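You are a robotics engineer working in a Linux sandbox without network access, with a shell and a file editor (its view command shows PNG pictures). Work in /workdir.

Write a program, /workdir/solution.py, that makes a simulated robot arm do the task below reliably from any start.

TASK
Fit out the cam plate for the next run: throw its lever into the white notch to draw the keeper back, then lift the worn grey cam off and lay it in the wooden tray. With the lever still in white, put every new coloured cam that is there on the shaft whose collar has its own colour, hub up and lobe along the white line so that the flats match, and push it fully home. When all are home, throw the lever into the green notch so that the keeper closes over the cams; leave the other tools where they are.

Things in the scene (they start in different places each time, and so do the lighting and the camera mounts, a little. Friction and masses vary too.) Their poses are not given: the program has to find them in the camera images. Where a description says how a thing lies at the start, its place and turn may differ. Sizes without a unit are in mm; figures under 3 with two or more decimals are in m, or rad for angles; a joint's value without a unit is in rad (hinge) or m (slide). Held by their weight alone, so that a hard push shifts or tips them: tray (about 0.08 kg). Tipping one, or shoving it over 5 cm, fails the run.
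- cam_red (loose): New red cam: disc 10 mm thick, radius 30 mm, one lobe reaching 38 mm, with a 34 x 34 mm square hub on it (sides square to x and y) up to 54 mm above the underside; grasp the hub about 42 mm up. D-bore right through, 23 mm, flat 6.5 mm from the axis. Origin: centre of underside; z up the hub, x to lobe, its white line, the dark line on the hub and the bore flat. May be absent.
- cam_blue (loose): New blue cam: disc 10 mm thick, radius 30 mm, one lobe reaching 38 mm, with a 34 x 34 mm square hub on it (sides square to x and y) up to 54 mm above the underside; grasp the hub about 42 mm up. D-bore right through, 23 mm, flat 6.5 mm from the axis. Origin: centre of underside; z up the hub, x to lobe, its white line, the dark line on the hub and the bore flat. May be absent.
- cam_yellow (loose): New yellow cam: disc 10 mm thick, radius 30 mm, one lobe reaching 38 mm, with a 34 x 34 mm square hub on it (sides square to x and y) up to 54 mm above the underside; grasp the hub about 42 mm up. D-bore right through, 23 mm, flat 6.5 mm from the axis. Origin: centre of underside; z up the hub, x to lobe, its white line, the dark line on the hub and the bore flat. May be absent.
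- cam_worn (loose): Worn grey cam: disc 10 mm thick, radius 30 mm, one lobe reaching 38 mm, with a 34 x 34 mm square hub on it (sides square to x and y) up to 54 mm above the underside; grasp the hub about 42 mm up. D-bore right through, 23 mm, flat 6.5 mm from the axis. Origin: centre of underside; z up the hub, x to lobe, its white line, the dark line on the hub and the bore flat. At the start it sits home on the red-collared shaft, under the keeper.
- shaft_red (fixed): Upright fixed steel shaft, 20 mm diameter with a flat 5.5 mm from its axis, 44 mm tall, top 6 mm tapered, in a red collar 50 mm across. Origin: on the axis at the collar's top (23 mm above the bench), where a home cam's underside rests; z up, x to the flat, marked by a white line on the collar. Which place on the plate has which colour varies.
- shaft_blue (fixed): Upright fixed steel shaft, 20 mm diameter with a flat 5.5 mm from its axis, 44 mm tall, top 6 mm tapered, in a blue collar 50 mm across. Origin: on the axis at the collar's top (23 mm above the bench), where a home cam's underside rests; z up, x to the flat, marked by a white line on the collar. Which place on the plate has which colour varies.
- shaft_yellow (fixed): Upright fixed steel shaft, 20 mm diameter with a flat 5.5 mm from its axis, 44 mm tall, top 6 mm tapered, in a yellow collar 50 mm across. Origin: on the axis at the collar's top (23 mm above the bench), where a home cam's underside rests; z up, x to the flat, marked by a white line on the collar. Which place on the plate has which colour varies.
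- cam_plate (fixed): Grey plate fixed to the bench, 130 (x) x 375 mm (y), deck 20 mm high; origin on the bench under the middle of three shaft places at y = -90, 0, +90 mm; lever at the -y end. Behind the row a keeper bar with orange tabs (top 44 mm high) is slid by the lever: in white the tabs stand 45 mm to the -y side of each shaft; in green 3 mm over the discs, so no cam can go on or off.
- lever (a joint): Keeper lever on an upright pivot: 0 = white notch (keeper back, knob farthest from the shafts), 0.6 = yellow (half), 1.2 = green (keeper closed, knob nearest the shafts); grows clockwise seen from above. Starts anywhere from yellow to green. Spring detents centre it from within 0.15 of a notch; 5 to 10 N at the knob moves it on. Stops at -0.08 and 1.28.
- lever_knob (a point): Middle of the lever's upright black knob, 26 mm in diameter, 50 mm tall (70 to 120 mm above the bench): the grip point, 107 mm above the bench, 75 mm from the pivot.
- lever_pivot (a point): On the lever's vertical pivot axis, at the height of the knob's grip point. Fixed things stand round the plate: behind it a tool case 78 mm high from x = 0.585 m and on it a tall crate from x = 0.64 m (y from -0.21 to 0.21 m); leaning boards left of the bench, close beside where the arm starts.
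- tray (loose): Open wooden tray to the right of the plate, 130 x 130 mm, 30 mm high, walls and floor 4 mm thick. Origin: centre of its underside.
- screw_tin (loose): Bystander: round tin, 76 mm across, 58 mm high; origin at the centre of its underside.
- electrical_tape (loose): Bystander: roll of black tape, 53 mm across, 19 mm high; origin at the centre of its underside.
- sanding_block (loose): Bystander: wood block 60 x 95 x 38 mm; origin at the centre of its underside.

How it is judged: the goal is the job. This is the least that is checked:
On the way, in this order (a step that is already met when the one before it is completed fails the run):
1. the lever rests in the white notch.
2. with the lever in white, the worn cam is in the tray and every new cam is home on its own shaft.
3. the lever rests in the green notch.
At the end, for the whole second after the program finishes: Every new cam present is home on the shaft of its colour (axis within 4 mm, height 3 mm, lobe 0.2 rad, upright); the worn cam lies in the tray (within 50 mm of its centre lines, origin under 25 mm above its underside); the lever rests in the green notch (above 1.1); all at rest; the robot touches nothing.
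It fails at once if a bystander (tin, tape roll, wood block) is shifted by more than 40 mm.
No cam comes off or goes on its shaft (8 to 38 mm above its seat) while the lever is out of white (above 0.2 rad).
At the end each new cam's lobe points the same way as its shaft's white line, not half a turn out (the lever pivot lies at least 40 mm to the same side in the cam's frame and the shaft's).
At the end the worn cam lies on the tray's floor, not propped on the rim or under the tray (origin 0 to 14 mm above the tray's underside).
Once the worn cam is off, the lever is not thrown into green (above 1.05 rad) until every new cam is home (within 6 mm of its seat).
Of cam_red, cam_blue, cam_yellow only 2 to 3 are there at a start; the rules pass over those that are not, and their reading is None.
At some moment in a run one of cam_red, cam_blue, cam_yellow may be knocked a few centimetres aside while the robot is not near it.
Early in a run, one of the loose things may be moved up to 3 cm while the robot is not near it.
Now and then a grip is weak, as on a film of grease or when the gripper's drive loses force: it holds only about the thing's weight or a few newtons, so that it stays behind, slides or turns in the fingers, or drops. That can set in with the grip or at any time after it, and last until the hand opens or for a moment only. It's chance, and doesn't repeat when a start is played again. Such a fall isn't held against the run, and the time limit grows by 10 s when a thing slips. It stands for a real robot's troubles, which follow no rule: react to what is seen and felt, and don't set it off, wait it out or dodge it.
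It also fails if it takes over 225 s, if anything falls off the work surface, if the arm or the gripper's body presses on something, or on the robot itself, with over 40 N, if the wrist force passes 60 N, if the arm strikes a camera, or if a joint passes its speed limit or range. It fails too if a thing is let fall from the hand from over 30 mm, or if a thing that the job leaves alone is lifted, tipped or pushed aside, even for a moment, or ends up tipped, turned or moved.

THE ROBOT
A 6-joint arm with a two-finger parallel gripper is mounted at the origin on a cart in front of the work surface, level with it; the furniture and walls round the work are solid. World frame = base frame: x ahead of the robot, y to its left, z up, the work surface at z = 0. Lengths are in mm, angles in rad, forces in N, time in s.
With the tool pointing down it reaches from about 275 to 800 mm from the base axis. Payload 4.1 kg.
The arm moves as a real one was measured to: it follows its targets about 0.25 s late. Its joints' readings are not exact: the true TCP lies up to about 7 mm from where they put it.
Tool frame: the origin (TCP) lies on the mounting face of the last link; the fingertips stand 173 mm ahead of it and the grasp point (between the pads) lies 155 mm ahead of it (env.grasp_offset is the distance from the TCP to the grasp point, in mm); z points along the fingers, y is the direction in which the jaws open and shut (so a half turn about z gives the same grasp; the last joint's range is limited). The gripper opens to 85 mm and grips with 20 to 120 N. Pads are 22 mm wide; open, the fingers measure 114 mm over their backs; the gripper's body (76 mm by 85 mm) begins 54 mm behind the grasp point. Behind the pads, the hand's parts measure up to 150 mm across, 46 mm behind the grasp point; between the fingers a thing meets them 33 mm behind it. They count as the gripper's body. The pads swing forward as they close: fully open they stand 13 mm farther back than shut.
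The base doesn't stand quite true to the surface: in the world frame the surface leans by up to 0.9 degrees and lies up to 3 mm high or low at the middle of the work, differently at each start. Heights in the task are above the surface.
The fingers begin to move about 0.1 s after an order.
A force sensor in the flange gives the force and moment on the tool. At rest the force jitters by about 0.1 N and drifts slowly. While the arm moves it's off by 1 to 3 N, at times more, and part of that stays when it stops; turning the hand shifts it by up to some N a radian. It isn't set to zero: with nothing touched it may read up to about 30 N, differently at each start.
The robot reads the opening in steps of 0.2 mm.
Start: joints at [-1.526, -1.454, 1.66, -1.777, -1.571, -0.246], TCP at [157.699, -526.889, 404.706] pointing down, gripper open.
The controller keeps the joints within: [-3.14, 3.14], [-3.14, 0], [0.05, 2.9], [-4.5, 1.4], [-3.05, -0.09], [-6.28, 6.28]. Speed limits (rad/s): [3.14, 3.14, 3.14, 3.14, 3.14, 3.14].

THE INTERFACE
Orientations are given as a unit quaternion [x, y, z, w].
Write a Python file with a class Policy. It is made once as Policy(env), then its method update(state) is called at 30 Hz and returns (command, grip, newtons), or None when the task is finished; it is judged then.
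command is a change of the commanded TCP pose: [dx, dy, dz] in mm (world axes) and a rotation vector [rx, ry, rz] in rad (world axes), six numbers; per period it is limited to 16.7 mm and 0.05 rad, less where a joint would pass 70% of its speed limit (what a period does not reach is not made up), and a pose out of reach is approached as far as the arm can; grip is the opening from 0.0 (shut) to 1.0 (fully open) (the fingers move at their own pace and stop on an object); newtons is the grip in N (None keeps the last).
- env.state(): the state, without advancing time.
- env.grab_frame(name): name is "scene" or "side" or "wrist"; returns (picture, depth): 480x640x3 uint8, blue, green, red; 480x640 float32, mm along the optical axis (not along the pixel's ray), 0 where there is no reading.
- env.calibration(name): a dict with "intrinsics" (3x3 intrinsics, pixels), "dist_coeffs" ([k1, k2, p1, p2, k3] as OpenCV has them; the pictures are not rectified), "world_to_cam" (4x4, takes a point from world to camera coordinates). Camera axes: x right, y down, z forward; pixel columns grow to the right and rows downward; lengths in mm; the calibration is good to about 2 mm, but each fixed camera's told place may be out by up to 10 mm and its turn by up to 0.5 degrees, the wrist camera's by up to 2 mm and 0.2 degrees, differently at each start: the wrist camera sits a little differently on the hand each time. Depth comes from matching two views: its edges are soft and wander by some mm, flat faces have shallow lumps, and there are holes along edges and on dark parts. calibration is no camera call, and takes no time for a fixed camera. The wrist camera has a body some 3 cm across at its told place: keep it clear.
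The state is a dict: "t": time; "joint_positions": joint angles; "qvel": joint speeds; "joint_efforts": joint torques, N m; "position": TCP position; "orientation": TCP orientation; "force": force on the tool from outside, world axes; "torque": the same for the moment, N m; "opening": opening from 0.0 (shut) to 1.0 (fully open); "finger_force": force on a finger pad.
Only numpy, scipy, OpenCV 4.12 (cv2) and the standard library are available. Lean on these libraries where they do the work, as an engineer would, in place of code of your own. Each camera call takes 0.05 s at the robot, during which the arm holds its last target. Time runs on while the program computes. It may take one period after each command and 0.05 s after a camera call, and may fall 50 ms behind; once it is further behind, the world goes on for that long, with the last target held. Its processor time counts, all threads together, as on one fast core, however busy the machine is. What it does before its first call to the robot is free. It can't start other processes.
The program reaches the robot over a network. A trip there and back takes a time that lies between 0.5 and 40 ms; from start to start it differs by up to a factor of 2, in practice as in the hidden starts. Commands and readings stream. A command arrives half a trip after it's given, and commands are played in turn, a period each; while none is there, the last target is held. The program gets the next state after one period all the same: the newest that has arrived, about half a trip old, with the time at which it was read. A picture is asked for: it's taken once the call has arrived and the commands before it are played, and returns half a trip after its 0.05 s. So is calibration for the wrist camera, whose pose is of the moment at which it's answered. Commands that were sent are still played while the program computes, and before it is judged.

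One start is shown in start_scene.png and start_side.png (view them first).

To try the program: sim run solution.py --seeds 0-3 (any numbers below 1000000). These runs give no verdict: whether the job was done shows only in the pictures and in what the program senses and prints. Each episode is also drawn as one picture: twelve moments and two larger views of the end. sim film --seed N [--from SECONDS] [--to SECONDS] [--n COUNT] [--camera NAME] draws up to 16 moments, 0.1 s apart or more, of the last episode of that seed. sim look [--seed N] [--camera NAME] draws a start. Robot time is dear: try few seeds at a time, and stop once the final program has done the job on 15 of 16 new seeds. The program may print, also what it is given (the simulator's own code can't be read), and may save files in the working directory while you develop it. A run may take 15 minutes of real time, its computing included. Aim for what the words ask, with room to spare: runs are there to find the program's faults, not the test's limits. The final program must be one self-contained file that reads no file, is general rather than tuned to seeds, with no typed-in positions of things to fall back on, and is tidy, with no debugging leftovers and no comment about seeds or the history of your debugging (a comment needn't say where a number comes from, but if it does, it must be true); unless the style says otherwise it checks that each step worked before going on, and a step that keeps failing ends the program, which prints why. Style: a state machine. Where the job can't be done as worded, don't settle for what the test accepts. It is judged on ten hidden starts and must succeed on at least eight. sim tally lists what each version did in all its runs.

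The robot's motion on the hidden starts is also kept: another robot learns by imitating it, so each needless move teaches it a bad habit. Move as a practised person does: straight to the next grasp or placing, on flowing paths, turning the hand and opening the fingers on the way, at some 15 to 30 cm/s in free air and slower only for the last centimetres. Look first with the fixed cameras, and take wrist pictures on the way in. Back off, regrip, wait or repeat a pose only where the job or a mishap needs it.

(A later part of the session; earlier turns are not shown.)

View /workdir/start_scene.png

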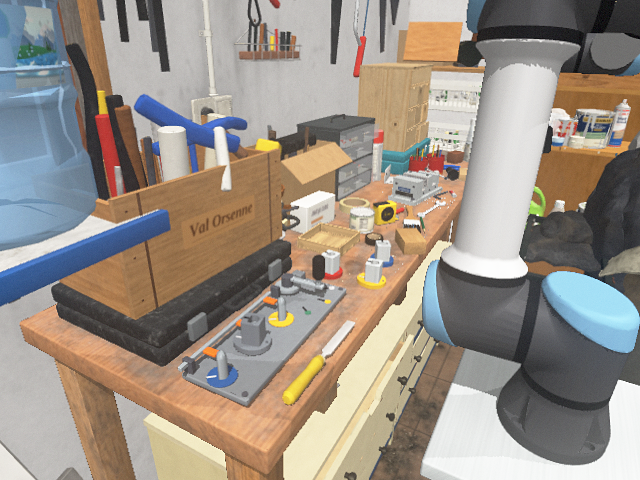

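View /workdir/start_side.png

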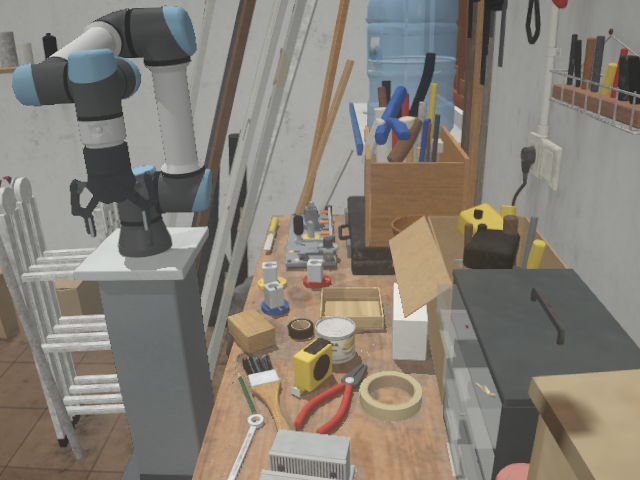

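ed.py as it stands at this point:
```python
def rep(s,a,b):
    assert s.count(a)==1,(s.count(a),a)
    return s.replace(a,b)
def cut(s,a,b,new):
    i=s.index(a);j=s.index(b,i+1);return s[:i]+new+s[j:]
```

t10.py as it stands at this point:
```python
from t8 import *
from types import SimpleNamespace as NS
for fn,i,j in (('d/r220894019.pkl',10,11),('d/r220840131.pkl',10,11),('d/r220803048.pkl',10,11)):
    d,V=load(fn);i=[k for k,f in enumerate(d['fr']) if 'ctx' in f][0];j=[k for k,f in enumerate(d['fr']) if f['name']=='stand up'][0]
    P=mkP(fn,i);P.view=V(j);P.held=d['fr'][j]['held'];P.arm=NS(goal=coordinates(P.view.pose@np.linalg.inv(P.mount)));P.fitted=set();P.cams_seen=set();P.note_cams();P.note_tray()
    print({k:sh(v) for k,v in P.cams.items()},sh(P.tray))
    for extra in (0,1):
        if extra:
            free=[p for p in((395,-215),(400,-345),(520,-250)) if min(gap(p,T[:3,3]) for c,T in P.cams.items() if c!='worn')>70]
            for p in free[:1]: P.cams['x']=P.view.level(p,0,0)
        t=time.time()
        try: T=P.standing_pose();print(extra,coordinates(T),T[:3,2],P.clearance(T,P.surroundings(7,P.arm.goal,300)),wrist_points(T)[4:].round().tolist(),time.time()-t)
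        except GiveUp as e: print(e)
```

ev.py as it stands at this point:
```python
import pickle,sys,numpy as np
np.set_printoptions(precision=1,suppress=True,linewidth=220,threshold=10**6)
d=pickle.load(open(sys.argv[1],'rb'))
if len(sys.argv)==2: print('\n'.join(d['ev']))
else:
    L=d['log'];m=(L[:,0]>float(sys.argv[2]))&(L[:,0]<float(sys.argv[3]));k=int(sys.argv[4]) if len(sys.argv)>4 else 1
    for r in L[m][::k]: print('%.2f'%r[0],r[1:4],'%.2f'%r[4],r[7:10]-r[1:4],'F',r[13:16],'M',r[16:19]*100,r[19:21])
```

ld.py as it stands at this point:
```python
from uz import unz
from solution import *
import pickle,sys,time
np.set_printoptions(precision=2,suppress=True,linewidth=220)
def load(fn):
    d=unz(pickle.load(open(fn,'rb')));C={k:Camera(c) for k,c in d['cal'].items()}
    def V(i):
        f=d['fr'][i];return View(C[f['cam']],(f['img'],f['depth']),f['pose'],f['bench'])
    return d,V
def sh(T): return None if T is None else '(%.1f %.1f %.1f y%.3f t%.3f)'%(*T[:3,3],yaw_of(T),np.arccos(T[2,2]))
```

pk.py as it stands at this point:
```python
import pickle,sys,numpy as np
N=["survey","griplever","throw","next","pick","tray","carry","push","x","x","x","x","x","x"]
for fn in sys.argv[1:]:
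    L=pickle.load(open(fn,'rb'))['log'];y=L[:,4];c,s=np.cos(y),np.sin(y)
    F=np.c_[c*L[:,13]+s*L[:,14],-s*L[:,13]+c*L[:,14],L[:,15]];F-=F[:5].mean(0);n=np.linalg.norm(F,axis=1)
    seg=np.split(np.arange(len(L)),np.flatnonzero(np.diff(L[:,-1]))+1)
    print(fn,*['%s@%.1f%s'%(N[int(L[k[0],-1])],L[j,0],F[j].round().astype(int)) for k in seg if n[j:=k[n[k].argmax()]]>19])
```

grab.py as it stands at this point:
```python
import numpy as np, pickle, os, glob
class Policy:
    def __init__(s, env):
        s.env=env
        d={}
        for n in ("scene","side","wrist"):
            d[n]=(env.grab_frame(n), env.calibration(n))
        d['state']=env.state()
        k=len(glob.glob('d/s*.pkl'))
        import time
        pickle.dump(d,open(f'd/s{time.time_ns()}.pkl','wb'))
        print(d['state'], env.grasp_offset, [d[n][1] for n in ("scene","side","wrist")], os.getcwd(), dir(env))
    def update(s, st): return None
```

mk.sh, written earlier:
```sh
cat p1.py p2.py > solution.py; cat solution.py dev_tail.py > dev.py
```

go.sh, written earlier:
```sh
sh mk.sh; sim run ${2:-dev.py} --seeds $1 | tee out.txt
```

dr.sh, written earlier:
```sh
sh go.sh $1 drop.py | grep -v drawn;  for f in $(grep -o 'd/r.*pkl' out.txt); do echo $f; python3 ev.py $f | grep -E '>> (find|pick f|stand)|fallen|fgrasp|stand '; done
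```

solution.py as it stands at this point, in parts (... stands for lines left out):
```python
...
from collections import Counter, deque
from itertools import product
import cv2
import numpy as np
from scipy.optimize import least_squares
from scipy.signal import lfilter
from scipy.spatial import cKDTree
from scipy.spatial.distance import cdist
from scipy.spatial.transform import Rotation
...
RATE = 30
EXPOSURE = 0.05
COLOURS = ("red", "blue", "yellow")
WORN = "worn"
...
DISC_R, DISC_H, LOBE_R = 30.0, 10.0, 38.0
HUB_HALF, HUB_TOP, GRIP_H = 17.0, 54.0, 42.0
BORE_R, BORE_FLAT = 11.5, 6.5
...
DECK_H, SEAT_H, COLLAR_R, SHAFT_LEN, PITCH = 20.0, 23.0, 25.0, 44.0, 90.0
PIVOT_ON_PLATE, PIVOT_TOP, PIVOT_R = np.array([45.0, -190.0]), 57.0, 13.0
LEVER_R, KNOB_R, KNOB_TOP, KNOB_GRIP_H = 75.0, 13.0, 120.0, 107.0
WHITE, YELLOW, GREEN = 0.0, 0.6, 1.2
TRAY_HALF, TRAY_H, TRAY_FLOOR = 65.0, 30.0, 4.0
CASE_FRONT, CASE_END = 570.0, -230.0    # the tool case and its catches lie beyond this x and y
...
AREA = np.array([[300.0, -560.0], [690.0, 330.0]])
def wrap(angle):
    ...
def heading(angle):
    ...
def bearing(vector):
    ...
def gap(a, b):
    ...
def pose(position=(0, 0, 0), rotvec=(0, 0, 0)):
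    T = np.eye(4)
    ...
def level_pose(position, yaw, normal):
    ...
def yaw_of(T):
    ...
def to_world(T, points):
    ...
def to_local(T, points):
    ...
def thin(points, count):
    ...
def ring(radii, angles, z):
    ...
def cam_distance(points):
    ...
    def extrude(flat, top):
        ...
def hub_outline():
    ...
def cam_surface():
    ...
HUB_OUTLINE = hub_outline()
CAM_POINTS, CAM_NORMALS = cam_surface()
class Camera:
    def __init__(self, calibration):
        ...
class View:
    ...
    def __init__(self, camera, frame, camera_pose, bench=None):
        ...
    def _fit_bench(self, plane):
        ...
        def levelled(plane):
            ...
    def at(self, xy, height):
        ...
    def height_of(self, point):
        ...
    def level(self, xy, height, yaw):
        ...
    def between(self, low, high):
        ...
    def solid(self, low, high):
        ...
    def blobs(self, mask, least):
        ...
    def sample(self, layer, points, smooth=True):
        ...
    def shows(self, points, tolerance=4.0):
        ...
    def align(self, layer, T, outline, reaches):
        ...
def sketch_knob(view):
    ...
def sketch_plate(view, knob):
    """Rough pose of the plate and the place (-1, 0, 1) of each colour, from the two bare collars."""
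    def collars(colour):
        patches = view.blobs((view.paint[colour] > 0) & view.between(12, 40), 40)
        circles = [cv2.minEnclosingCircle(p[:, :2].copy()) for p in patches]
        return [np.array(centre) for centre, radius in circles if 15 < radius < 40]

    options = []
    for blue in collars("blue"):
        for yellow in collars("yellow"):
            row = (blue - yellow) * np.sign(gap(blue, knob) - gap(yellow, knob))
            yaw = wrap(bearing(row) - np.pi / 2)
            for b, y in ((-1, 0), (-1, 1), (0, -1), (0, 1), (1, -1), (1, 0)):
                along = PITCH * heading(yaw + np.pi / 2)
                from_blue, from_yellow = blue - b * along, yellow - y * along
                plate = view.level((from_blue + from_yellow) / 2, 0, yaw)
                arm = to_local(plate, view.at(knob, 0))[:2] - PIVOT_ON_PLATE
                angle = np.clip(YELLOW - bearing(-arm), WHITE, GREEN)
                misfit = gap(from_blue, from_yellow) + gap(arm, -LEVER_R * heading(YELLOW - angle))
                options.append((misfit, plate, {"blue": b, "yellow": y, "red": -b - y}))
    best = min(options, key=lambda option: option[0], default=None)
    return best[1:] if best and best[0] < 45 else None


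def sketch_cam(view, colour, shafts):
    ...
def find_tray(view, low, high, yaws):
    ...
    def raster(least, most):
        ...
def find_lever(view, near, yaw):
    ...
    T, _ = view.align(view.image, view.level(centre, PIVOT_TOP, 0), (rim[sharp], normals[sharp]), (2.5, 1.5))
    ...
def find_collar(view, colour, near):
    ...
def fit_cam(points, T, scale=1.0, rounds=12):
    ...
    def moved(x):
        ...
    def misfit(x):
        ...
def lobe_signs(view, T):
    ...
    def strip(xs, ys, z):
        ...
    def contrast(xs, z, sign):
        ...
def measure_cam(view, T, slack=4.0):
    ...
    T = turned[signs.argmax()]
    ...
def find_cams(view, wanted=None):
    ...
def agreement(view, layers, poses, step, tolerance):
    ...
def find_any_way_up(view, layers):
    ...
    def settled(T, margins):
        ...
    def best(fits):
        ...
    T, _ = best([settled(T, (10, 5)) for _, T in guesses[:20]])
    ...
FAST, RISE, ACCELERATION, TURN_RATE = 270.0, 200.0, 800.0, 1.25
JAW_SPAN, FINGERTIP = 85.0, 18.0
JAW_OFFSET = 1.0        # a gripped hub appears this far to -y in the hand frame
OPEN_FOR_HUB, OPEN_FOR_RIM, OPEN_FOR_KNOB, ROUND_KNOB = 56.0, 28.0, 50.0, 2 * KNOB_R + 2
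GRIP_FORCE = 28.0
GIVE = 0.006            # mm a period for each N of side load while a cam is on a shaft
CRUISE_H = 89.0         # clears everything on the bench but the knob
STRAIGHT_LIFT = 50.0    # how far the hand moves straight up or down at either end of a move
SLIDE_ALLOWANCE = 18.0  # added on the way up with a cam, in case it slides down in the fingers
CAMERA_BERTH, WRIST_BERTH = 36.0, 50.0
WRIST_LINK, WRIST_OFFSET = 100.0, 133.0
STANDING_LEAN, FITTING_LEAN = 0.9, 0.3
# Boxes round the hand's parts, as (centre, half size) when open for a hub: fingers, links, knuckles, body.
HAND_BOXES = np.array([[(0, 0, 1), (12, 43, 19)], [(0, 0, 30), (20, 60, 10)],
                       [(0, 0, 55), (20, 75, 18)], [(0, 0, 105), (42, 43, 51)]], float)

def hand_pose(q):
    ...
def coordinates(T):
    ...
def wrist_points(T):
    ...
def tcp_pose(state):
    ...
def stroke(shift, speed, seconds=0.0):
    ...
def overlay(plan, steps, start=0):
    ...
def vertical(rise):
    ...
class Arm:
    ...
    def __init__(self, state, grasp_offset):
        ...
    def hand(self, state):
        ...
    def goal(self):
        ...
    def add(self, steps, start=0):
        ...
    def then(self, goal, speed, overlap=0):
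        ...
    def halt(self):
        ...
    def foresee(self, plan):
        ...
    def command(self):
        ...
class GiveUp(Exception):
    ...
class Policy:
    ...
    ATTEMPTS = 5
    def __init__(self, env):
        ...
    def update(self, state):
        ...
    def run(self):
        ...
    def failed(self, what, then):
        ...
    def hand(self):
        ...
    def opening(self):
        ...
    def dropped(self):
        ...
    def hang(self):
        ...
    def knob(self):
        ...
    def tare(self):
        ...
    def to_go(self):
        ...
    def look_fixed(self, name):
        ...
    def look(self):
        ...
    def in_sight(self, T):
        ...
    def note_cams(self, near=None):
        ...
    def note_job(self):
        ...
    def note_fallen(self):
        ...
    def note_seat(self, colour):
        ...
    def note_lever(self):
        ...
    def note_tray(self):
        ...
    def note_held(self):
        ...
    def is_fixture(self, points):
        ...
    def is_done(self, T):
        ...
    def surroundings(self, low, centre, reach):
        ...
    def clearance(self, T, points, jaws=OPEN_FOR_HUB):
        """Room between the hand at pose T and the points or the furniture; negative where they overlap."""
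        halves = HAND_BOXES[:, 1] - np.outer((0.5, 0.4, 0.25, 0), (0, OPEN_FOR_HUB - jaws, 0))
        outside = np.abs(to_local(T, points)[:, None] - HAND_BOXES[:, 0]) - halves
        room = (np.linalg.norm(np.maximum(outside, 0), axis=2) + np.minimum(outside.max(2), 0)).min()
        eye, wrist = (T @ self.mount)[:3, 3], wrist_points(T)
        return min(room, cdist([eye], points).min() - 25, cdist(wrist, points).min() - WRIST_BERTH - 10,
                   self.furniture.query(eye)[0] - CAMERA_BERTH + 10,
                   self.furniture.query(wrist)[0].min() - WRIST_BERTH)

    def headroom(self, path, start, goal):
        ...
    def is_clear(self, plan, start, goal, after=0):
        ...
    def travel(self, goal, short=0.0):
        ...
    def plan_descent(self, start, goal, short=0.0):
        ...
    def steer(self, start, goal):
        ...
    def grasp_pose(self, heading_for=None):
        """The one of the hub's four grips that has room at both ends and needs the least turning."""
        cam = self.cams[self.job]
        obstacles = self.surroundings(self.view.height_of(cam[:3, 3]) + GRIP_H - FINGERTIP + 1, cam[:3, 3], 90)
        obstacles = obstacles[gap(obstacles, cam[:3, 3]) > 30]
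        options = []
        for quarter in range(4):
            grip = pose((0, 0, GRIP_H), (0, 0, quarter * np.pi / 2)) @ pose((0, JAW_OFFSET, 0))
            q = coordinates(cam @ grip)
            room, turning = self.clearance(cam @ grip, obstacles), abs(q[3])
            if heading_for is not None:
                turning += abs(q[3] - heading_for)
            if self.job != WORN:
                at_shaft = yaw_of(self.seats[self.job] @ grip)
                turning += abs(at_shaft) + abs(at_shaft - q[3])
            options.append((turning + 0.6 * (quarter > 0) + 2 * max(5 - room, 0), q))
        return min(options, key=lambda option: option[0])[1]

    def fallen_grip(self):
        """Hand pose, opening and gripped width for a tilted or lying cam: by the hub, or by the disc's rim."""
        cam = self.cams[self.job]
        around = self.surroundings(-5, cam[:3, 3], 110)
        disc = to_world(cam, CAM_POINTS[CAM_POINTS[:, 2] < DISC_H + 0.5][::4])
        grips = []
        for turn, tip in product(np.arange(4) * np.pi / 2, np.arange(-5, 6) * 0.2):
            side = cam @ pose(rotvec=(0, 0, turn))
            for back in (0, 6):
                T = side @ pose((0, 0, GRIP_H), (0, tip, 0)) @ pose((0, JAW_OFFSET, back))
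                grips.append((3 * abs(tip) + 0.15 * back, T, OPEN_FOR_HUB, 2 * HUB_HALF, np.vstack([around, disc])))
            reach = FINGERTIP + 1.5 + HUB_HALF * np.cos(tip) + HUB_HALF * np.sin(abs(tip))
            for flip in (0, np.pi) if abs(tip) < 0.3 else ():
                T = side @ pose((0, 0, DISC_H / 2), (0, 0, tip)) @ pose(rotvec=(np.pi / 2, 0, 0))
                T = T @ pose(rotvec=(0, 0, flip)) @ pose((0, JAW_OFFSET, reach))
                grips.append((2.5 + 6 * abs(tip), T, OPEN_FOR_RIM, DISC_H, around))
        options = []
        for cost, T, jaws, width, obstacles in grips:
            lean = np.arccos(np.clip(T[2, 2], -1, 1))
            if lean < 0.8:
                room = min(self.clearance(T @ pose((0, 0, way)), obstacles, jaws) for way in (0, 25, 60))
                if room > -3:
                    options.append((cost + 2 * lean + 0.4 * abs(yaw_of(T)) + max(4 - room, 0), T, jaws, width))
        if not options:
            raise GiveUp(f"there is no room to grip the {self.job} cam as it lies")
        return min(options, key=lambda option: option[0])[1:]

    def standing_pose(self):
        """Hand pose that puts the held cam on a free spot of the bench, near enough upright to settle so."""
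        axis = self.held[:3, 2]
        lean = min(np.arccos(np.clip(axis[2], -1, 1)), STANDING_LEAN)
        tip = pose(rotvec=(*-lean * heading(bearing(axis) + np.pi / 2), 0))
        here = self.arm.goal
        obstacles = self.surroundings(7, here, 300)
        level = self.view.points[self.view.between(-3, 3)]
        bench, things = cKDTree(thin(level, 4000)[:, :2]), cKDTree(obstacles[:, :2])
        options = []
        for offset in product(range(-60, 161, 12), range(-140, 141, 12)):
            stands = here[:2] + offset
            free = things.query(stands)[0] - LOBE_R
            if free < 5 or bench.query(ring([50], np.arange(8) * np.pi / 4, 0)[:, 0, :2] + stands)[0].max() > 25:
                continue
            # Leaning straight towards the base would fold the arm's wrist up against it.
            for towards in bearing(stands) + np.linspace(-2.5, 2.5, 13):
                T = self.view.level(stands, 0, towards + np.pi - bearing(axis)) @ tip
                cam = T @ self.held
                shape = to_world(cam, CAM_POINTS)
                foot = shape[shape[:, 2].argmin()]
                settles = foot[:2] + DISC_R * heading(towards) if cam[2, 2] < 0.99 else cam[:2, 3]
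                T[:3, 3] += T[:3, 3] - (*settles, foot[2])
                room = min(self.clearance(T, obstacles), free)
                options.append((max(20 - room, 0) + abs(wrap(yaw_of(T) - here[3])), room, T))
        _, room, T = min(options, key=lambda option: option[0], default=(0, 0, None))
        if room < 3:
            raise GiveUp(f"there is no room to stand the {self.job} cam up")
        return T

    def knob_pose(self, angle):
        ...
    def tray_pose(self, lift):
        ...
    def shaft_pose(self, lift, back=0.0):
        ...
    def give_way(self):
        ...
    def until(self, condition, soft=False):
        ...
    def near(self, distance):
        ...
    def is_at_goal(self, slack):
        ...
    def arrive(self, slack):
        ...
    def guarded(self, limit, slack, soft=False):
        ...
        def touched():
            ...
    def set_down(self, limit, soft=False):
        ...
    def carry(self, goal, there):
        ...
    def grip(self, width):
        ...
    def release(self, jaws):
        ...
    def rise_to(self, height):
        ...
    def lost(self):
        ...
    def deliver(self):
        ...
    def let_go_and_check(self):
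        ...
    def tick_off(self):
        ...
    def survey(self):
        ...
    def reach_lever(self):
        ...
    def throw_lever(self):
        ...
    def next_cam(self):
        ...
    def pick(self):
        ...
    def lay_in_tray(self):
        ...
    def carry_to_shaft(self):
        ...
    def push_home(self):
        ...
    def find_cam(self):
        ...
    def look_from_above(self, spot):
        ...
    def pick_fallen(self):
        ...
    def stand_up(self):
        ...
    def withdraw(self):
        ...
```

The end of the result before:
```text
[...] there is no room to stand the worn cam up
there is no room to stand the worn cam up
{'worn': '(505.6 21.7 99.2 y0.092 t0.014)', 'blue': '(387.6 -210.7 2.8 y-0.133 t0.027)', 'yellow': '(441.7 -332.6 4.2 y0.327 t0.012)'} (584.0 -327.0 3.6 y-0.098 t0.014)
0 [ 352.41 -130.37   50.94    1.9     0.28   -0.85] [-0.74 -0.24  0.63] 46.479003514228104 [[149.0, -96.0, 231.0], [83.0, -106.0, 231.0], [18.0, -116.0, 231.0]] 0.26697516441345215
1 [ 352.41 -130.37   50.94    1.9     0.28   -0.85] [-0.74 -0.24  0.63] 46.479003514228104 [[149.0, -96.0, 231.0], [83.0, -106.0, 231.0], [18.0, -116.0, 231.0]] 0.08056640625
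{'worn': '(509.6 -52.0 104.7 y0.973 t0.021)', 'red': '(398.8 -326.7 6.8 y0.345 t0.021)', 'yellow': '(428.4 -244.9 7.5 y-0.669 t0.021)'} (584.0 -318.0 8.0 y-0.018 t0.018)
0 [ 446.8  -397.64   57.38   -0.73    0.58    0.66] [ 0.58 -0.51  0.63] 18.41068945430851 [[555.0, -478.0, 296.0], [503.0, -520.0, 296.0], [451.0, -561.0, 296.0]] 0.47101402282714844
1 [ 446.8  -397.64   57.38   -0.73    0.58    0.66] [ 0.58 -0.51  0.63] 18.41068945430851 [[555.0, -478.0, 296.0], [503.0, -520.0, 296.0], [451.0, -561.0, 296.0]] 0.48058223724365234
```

```bash
cd /workdir; python3 - <<'E'
from ed import *
s=open('p2.py').read()
s=rep(s,"                   self.furniture.query(wrist)[0].min() - WRIST_BERTH)","                   self.furniture.query(wrist)[0].min() - WRIST_BERTH,\n                   gap(wrist[-1], (0, 0)) - SHOULDER_BERTH)")
s=rep(s,"CAMERA_BERTH, WRIST_BERTH = 36.0, 50.0","CAMERA_BERTH, WRIST_BERTH, SHOULDER_BERTH = 36.0, 50.0, 200.0")
s=rep(s,"range(-60, 161, 12), range(-140, 141, 12)","range(-60, 181, 10), range(-200, 161, 10)")
s=rep(s,'''            free = things.query(stands)[0] - LOBE_R
            if free < 5 or bench.query(ring([50], np.arange(8) * np.pi / 4, 0)[:, 0, :2] + stands)[0].max() > 25:
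''','''            free = things.query(stands)[0] - DISC_R
            unseen = bench.query(round_it + stands)[0].max()
            if free < 5 or unseen > 25:
''')
s=rep(s,"        options = []\n        for offset in","        round_it = ring([45], np.arange(8) * np.pi / 4, 0)[:, 0, :2]\n        options = []\n        for offset in")
s=rep(s,"options.append((max(20 - room, 0) + abs(wrap(yaw_of(T) - here[3])), room, T))","if room > 3:\n                    options.append((max(20 - room, 0) + 0.3 * max(unseen, 8) + abs(yaw_of(T) - here[3]), T))")
s=rep(s,'''        _, room, T = min(options, key=lambda option: option[0], default=(0, 0, None))
        if room < 3:
''','''        if not options:
''')
s=rep(s,'''cam up")
        return T
''','''cam up")
        return min(options, key=lambda option: option[0])[1]
''')
s=rep(s,'''            # Leaning straight towards the base would fold the arm's wrist up against it.
            for towards in bearing(stands) + np.linspace(-2.5, 2.5, 13):''','''            for towards in bearing(stands) + np.linspace(-2.5, 2.5, 13):''')
s=rep(s,"or the furniture; negative","the furniture or the arm's own shoulder; negative".replace("the furniture or","the furniture or")) if False else s
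s=rep(s,'''"""Room between the hand at pose T and the points or the furniture; negative where they overlap."""''','''"""Room that hand, camera and wrist have at hand pose T, among the points and the fixed things."""''')
open('p2.py','w').write(s)
E
sh mk.sh; python3 t10.py; sh dr.sh 24,25,27,28
```

```text
{'worn': '(467.0 -27.8 139.3 y0.323 t0.011)', 'red': '(415.2 -382.7 6.9 y-0.533 t0.017)', 'blue': '(412.1 -248.5 5.3 y-0.389 t0.020)'} (536.0 -321.0 4.7 y0.098 t0.017)
0 [ 518.28 -464.66   52.35   -0.39    0.82   -0.33] [-0.29 -0.72  0.63] 16.178643464078785 [[413.0, -578.0, 278.0], [353.0, -606.0, 278.0], [292.0, -634.0, 278.0]] 1.1293017864227295
1 [ 518.28 -464.66   52.35   -0.39    0.82   -0.33] [-0.29 -0.72  0.63] 16.178643464078785 [[413.0, -578.0, 278.0], [353.0, -606.0, 278.0], [292.0, -634.0, 278.0]] 0.9161636829376221
{'worn': '(505.6 21.7 99.2 y0.092 t0.014)', 'blue': '(387.6 -210.7 2.8 y-0.133 t0.027)', 'yellow': '(441.7 -332.6 4.2 y0.327 t0.012)'} (584.0 -327.0 3.6 y-0.098 t0.014)
0 [ 355.73 -145.48   51.24    2.3     0.59   -0.67] [-0.58 -0.51  0.63] 25.898747903121944 [[186.0, -192.0, 261.0], [121.0, -208.0, 261.0], [57.0, -225.0, 261.0]] 1.6186802387237549
1 [ 355.73 -145.48   51.24    2.3     0.59   -0.67] [-0.58 -0.51  0.63] 25.898747903121944 [[186.0, -192.0, 261.0], [121.0, -208.0, 261.0], [57.0, -225.0, 261.0]] 0.9422645568847656
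{'worn': '(509.6 -52.0 104.7 y0.973 t0.021)', 'red': '(398.8 -326.7 6.8 y0.345 t0.021)', 'yellow': '(428.4 -244.9 7.5 y-0.669 t0.021)'} (584.0 -318.0 8.0 y-0.018 t0.018)
0 [ 440.8  -409.67   57.57   -0.76    0.6     0.65] [ 0.57 -0.52  0.63] 17.890907634856667 [[547.0, -493.0, 296.0], [494.0, -533.0, 296.0], [442.0, -574.0, 296.0]] 2.4944629669189453
1 [ 440.8  -409.67   57.57   -0.76    0.6     0.65] [ 0.57 -0.52  0.63] 17.890907634856667 [[547.0, -493.0, 296.0], [494.0, -533.0, 296.0], [442.0, -574.0, 296.0]] 2.49589467048645
seed 24: ran (25.27 s, 4.72 s of it while the program computed)
  peaks (forces smoothed over 0.04 s; joint_speed as a share of its limit): {'wrist_N': 10.05, 'joint_speed': 0.49}
  printed:
    9.2 s: worn cam slipped out of the fingers
    10.88   fallen False [495. -67. 139.] [-0.01 -0.    1.  ]
    13.18   fallen False [495. -67. 139.] [-0.01 -0.    1.  ]
    15.93   fallen False [495. -67. 139.] [-0.01 -0.    1.  ]
    19.21   fallen False [495. -67. 139.] [-0.01 -0.    1.  ]
    22.98   fallen False [495. -67. 139.] [-0.01 -0.    1.  ]
    Stopped in 'find cam': worn cam not found
    d/r221132663.pkl
seed 25: ran (77.21 s, 3.94 s of it while the program computed)
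  peaks (forces smoothed over 0.04 s; joint_speed as a share of its limit): {'wrist_N': 29.06, 'joint_speed': 0.47}
  printed:
    10.4 s: worn cam slipped out of the fingers
    12.05   fallen True [ 503. -240.   31.] [ 0.45 -0.79  0.42]
    12.05   fgrasp [ 5.2360e+02 -2.7709e+02  5.3640e+01  1.9500e+00  6.1000e-01  4.3000e-01] (56.0, 34.0) [[-0.39, 0.0, 0.92], [16.36, -1.0, -44.68]]
    20.28   stand [ 5.1735e+02 -2.3300e+02  5.1920e+01 -8.4000e-01  2.9000e-01  2.8000e-01]
    27.0 s: worn cam had to be stood up
    35.8 s: blue cam slipped out of the fingers
    49.7 s: red cam slipped out of the fingers
    51.33   fallen True [433. -96.  56.] [-0.13  0.95 -0.29]
    51.33   fgrasp [ 4.312e+02 -8.020e+01  8.900e+01  1.300e-01 -2.900e-01 -4.000e-02] (28.0, 10.0) [[-0.0, 1.0, 0.0], [0.0, -6.0, -36.5]]
    57.12   stand [ 4.1735e+02 -3.1030e+02  5.1640e+01  1.2000e-01  8.8000e-01  1.2000e-01]
    64.2 s: red cam had to be stood up
    Done: the cams are home and the keeper is closed.
    d/r221269093.pkl
seed 27: stopped at 25.53 s: the arm or the gripper's body pressed on something with over 40 N (gripper body on tape_measure_c0) (25.53 s, 2.77 s of it while the program computed)
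  peaks (forces smoothed over 0.04 s; joint_speed as a share of its limit): {'wrist_N': 41.62, 'joint_speed': 0.49}
  printed:
    10.1 s: worn cam slipped out of the fingers
    11.81   fallen True [ 492. -428.   41.] [ 0.29  0.92 -0.27]
    13.85   fallen True [ 493. -429.   39.] [ 0.24  0.93 -0.27]
    13.85   fgrasp [ 4.9666e+02 -4.1353e+02  7.3000e+01 -2.5000e-01 -2.6000e-01  6.0000e-02] (28.0, 10.0) [[0.0, 1.0, 0.0], [-0.0, -6.0, -36.5]]
    19.43   stand [ 4.7252e+02 -5.1350e+02  5.0920e+01 -6.0000e-02  9.0000e-01 -7.0000e-02]
seed 28: ran (70.33 s, 3.17 s of it while the program computed)
  peaks (forces smoothed over 0.04 s; joint_speed as a share of its limit): {'wrist_N': 15.05, 'joint_speed': 0.45}
  printed:
    11.7 s: worn cam slipped out of the fingers
    13.27   fallen True [ 458. -186.   37.] [-0.41 -0.87 -0.27]
    13.27   fgrasp [ 4.5146e+02 -1.9807e+02  7.0850e+01 -4.4000e-01  2.4000e-01 -1.4000e-01] (28.0, 10.0) [[0.0, -1.0, 0.0], [0.0, 4.0, -36.5]]
    18.92   stand [ 364.44 -191.37   47.95    2.19    0.51   -0.74]
    27.6 s: worn cam had to be stood up
    38.9 s: yellow cam slipped out of the fingers
    45.6 s: yellow cam slipped out of the fingers
    58.2 s: red cam slipped out of the fingers
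    59.91   fallen False [440. -21. 138.] [-0.02  0.01  1.  ]
    61.41   fallen False [440. -21. 138.] [-0.02  0.01  1.  ]
    63.40   fallen False [440. -21. 138.] [-0.02  0.01  1.  ]
    65.87   fallen False [440. -21. 138.] [-0.02  0.01  1.  ]
    68.72   fallen False [440. -21. 138.] [-0.02  0.01  1.  ]
    Stopped in 'find cam': red cam not found
    d/r221258089.pkl
4 run
```

```bash
cd /workdir; python3 ev.py d/r221132663.pkl | grep -B2 fallen | grep look;  python3 ev.py d/r221258089.pkl | grep -B2 'fallen F' | grep look; python3 - <<'E'
from ld import *
I=[]
for fn in ('d/r221132663.pkl','d/r221258089.pkl'):
    d,V=load(fn);I.append(np.hstack([f['img'] for f in d['fr'][-5:-2]]))
cv2.imwrite('a.png',np.vstack(I))
E
```

View /workdir/a.png

```text
10.88  look 10 [460. -68. 210.]
13.18  look 11 [ 460. -207.  210.]
15.93  look 12 [460.  72. 210.]
19.21  look 13 [ 460. -347.  210.]
22.98  look 14 [460. 212. 210.]
59.91  look 36 [406. -20. 211.]
61.41  look 37 [ 405. -160.  212.]
63.40  look 38 [405. 119. 208.]
65.87  look 39 [ 405. -300.  214.]
68.72  look 40 [405. 229. 206.]
```

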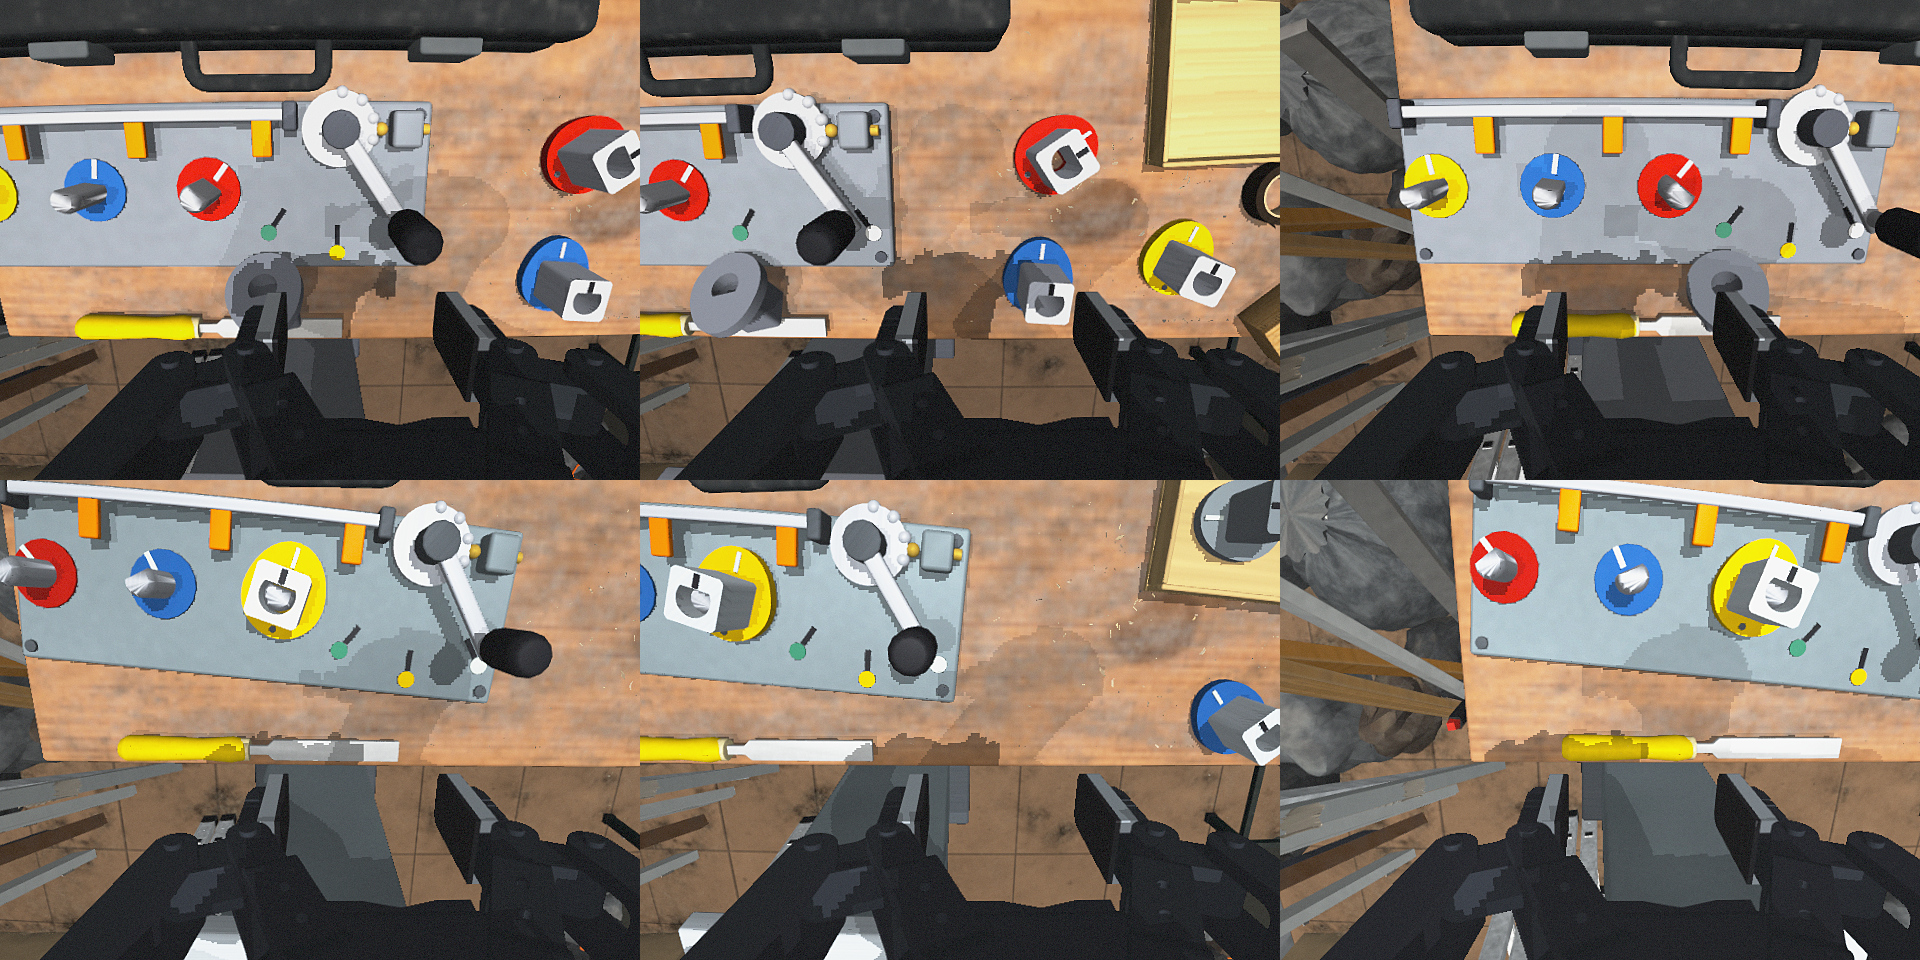

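```bash
cd /workdir; python3 - <<'E'
from ed import *
s=open('p2.py').read()
s=rep(s,"                if room > 3:\n","                in_view = to_world(T, np.array([0, 0, 160]))[1] > max(here[1] - 240, AREA[0, 1] + 40)\n                if room > 3 and in_view:\n")
open('p2.py','w').write(s)
E
sh go.sh 100-107 | grep -v drawn;  python3 pk.py $(grep -o 'd/r.*pkl' out.txt)
```

```text
seed 100: ran (40.67 s, 0.75 s of it while the program computed)
  peaks (forces smoothed over 0.04 s; joint_speed as a share of its limit): {'wrist_N': 9.04, 'joint_speed': 0.45}
  printed:
    9.4 s: worn cam slipped out of the fingers
    Done: the cams are home and the keeper is closed.
    d/r221478653.pkl
seed 101: ran (43.03 s, 0.46 s of it while the program computed)
  peaks (forces smoothed over 0.04 s; joint_speed as a share of its limit): {'wrist_N': 18.76, 'joint_speed': 0.45}
  printed:
    Done: the cams are home and the keeper is closed.
    d/r221433824.pkl
seed 102: ran (39.84 s, 0.38 s of it while the program computed)
  peaks (forces smoothed over 0.04 s; joint_speed as a share of its limit): {'wrist_N': 18.45, 'joint_speed': 0.46}
  printed:
    8.6 s: worn cam slipped out of the fingers
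    Done: the cams are home and the keeper is closed.
    d/r221437597.pkl
seed 103: ran (35.73 s, 0.36 s of it while the program computed)
  peaks (forces smoothed over 0.04 s; joint_speed as a share of its limit): {'wrist_N': 16.72, 'joint_speed': 0.45}
  printed:
    Done: the cams are home and the keeper is closed.
    d/r221416924.pkl
seed 104: stopped at 21.68 s: the arm or the gripper's body pressed on something with over 40 N (gripper body on timber_crate_c0) (21.68 s, 0.74 s of it while the program computed)
  peaks (forces smoothed over 0.04 s; joint_speed as a share of its limit): {'wrist_N': 50.14, 'joint_speed': 0.39}
  printed:
    13.9 s: yellow cam not where it was
    There is no yellow cam after all.
seed 105: ran (34.31 s, 0.47 s of it while the program computed)
  peaks (forces smoothed over 0.04 s; joint_speed as a share of its limit): {'wrist_N': 18.16, 'joint_speed': 0.49}
  printed:
    Done: the cams are home and the keeper is closed.
    d/r221553514.pkl
seed 106: ran (35.95 s, 0.32 s of it while the program computed)
  peaks (forces smoothed over 0.04 s; joint_speed as a share of its limit): {'wrist_N': 19.19, 'joint_speed': 0.56}
  printed:
    Done: the cams are home and the keeper is closed.
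    d/r221533392.pkl
seed 107: ran (34.51 s, 0.24 s of it while the program computed)
  peaks (forces smoothed over 0.04 s; joint_speed as a share of its limit): {'wrist_N': 18.9, 'joint_speed': 0.45}
  printed:
    Done: the cams are home and the keeper is closed.
    d/r221570105.pkl
8 run
d/r221478653.pkl
d/r221433824.pkl throw@4.6[-12 -20   0] pick@6.0[-17 -18   0] tray@11.7[-10 -17  -2] pick@15.1[-18 -17   0] carry@16.0[-19 -17  -3] push@19.6[-13 -14  19] pick@22.4[-15 -18   0] carry@23.7[-15 -18  -1] push@27.6[ -9 -15  15] pick@30.6[-19 -17  -1] carry@32.6[-20 -17  -2] push@36.4[-15 -15  16] griplever@38.0[-15 -18   0] throw@39.5[-16 -23  -1]
d/r221437597.pkl push@23.1[-8 -3 20]
d/r221416924.pkl
d/r221553514.pkl push@18.3[-8  0 19]
d/r221533392.pkl push@20.6[-4 -6 19] push@29.2[-5 -4 21]
d/r221570105.pkl push@28.1[ 4 10 20]
```

```bash
cd /workdir; python3 ev.py d/r221433824.pkl 0 16 20; sim film --seed 104 --from 11 --to 21.6 --n 16 --camera wrist; sim look --seed 104 --camera scene
```

View /workdir/pics/part_8_104.png

```text
0.14 [ 157.7 -526.9  250. ] -1.28 [0. 0. 0.] F [ 5. -8. -2.] M [22.8  7.9 26.6] [84.9  0. ]
1.08 [ 193.3 -478.3  250.2] -1.14 [41.7 59.7 -0.2] F [ 2.9 -9.2 -2. ] M [23.8  8.7 15.8] [49.9  0. ]
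1.75 [ 294.9 -337.3  250.2] -0.73 [43.1 63.1 -0.2] F [ 3.  -9.9 -1.9] M [26.   8.7 -7.2] [49.9  0. ]
2.48 [ 399.3 -190.6  244.6] -0.30 [ 41.7  60.9 -37.3] F [  1.6 -11.6  -2. ] M [ 24.9  11.9 -34.6] [49.9  0. ]
3.28 [465.6 -96.7 139.8] 0.00 [  0.4   1.4 -31. ] F [  1.8 -12.9  -1.5] M [ 29.6   9.6 -52. ] [49.9  0. ]
3.95 [466.1 -95.8 108.5] 0.03 [  0.9 -11.8  -0.2] F [-0.2 -6.6  4.4] M [209.4  64.1 -48.2] [28.1  3.2]
4.62 [ 477.6 -134.   109.1] 0.56 [ 2.2 -4.6 -0.1] F [  6.4 -16.4  -1.8] M [  3.5 -64.7 -67.7] [28.1  1.1]
5.35 [ 479.8 -138.6  122. ] 0.63 [-0.   0.  30.1] F [  3.6 -15.9  -2.7] M [ 27.2  17.2 -74.7] [56.  0.]
6.02 [ 482.4 -100.5  153.9] 0.56 [ 3.2 69.1  0.3] F [  2.4 -16.2  -1.8] M [ 20.7  15.8 -72.3] [56.  0.]
6.75 [493.4  86.2 154.2] 0.23 [ 1.5 59.5 -7.2] F [  2.7 -12.5  -1.5] M [ 44.3  11.1 -61.7] [56.  0.]
7.47 [495.2 183.5  93.9] -0.17 [ -0.4   1.6 -27.4] F [  1.9 -11.6  -2.5] M [ 31.8  11.7 -40.5] [56.  0.]
8.14 [495.  185.8  67.1] -0.19 [-0.3 -0.7  0.2] F [ 0.6 -5.7  6.2] M [203.   43.6 -42. ] [33.4 31.5]
8.88 [495.3 183.8 135.3] -0.19 [ -3.5 -15.4  38.1] F [  1.5 -11.4  -3.3] M [ 29.1   9.9 -39.5] [33.4 30.5]
9.54 [479.3  74.5 180.9] -0.14 [ -6.9 -75.4   0.5] F [  1.5 -11.8  -3.3] M [ 28.6  12.8 -41.4] [33.4 30.5]
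10.21 [ 483.2 -101.2  181.4] -0.04 [ 16.  -77.3  -0.1] F [  1.8 -12.6  -4.7] M [ 30.   18.6 -47.4] [33.4 30.5]
10.94 [ 542.9 -287.4  181.7] 0.06 [ 21.6 -71.8 -12.3] F [  1.5 -12.   -3.8] M [ 37.6  16.5 -52.9] [33.4 30.5]
11.72 [ 569.8 -387.2   98. ] 0.20 [  0.1  -0.4 -38.7] F [  1.8 -14.7  -2.7] M [ 27.6  10.5 -60.8] [33.4 30.5]
12.39 [ 570.  -387.7   53.7] 0.20 [-0.1  0.1  0.6] F [  1.2 -11.5   5.9] M [ 74.6  67.8 -64.6] [33.4 31.6]
13.12 [ 570.1 -387.8   86.9] 0.20 [-2.   1.8 25.4] F [  2.1 -14.1  -2.5] M [ 29.8  16.4 -61. ] [56.  0.]
13.79 [ 514.1 -337.4  112.9] 0.40 [-55.1  50.   -0.6] F [  2.5 -14.4  -2.6] M [ 27.2  14.8 -67.3] [56.  0.]
14.53 [ 395.  -229.6  106. ] 0.81 [ -6.4   7.3 -18. ] F [  3.5 -15.8  -2. ] M [ 35.1  24.2 -77.2] [56.  0.]
15.19 [ 390.  -222.2   47.9] 0.84 [-0.   0.1 -4.9] F [  3.7 -16.   -2.2] M [ 28.4  14.5 -75.2] [56.  0.]
15.86 [ 389.9 -221.9   46.2] 0.84 [ 0.1 -0.1 31.8] F [  3.  -16.4  -4. ] M [ 28.3  14.7 -73.7] [33.4 28. ]
picture: /workdir/pics/part_8_104.png
picture: /workdir/pics/look_1.png
```

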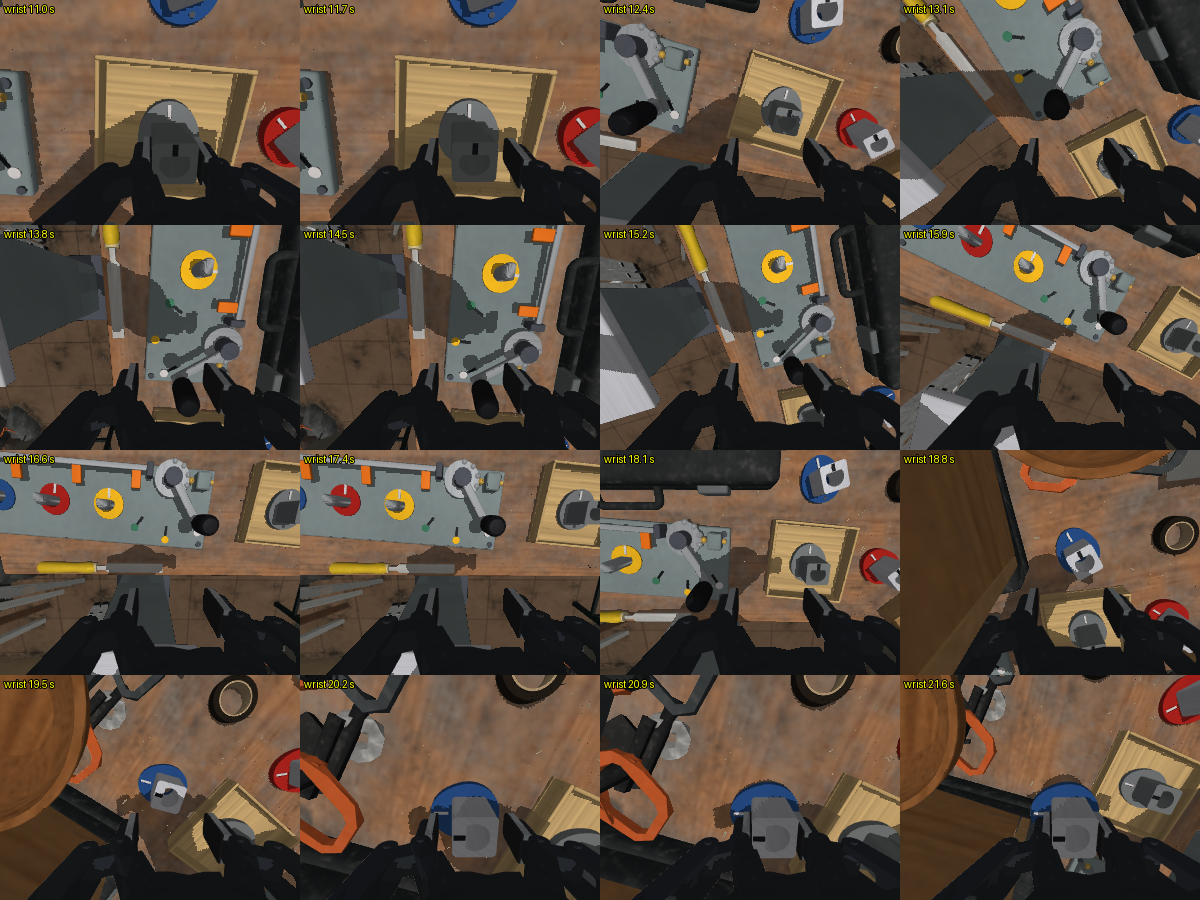

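```bash
cd /workdir; sed -i '/print(d/d' grab.py; rm d/s*.pkl; sim run grab.py --seeds 104,200-230 | grep -c ran; python3 - <<'E'
import pickle,glob,cv2,numpy as np
I=[]
for i,f in enumerate(sorted(glob.glob('d/s*.pkl'))):
    im=pickle.load(open(f,'rb'))['side'][0][0][190:370,205:445].copy();cv2.putText(im,str(i),(2,15),0,.5,(0,255,0),2);I.append(im)
cv2.imwrite('a.png',np.vstack([np.hstack(I[i:i+8]) for i in range(0,32,8)]))
E
```

View /workdir/a.png

```text
32
```

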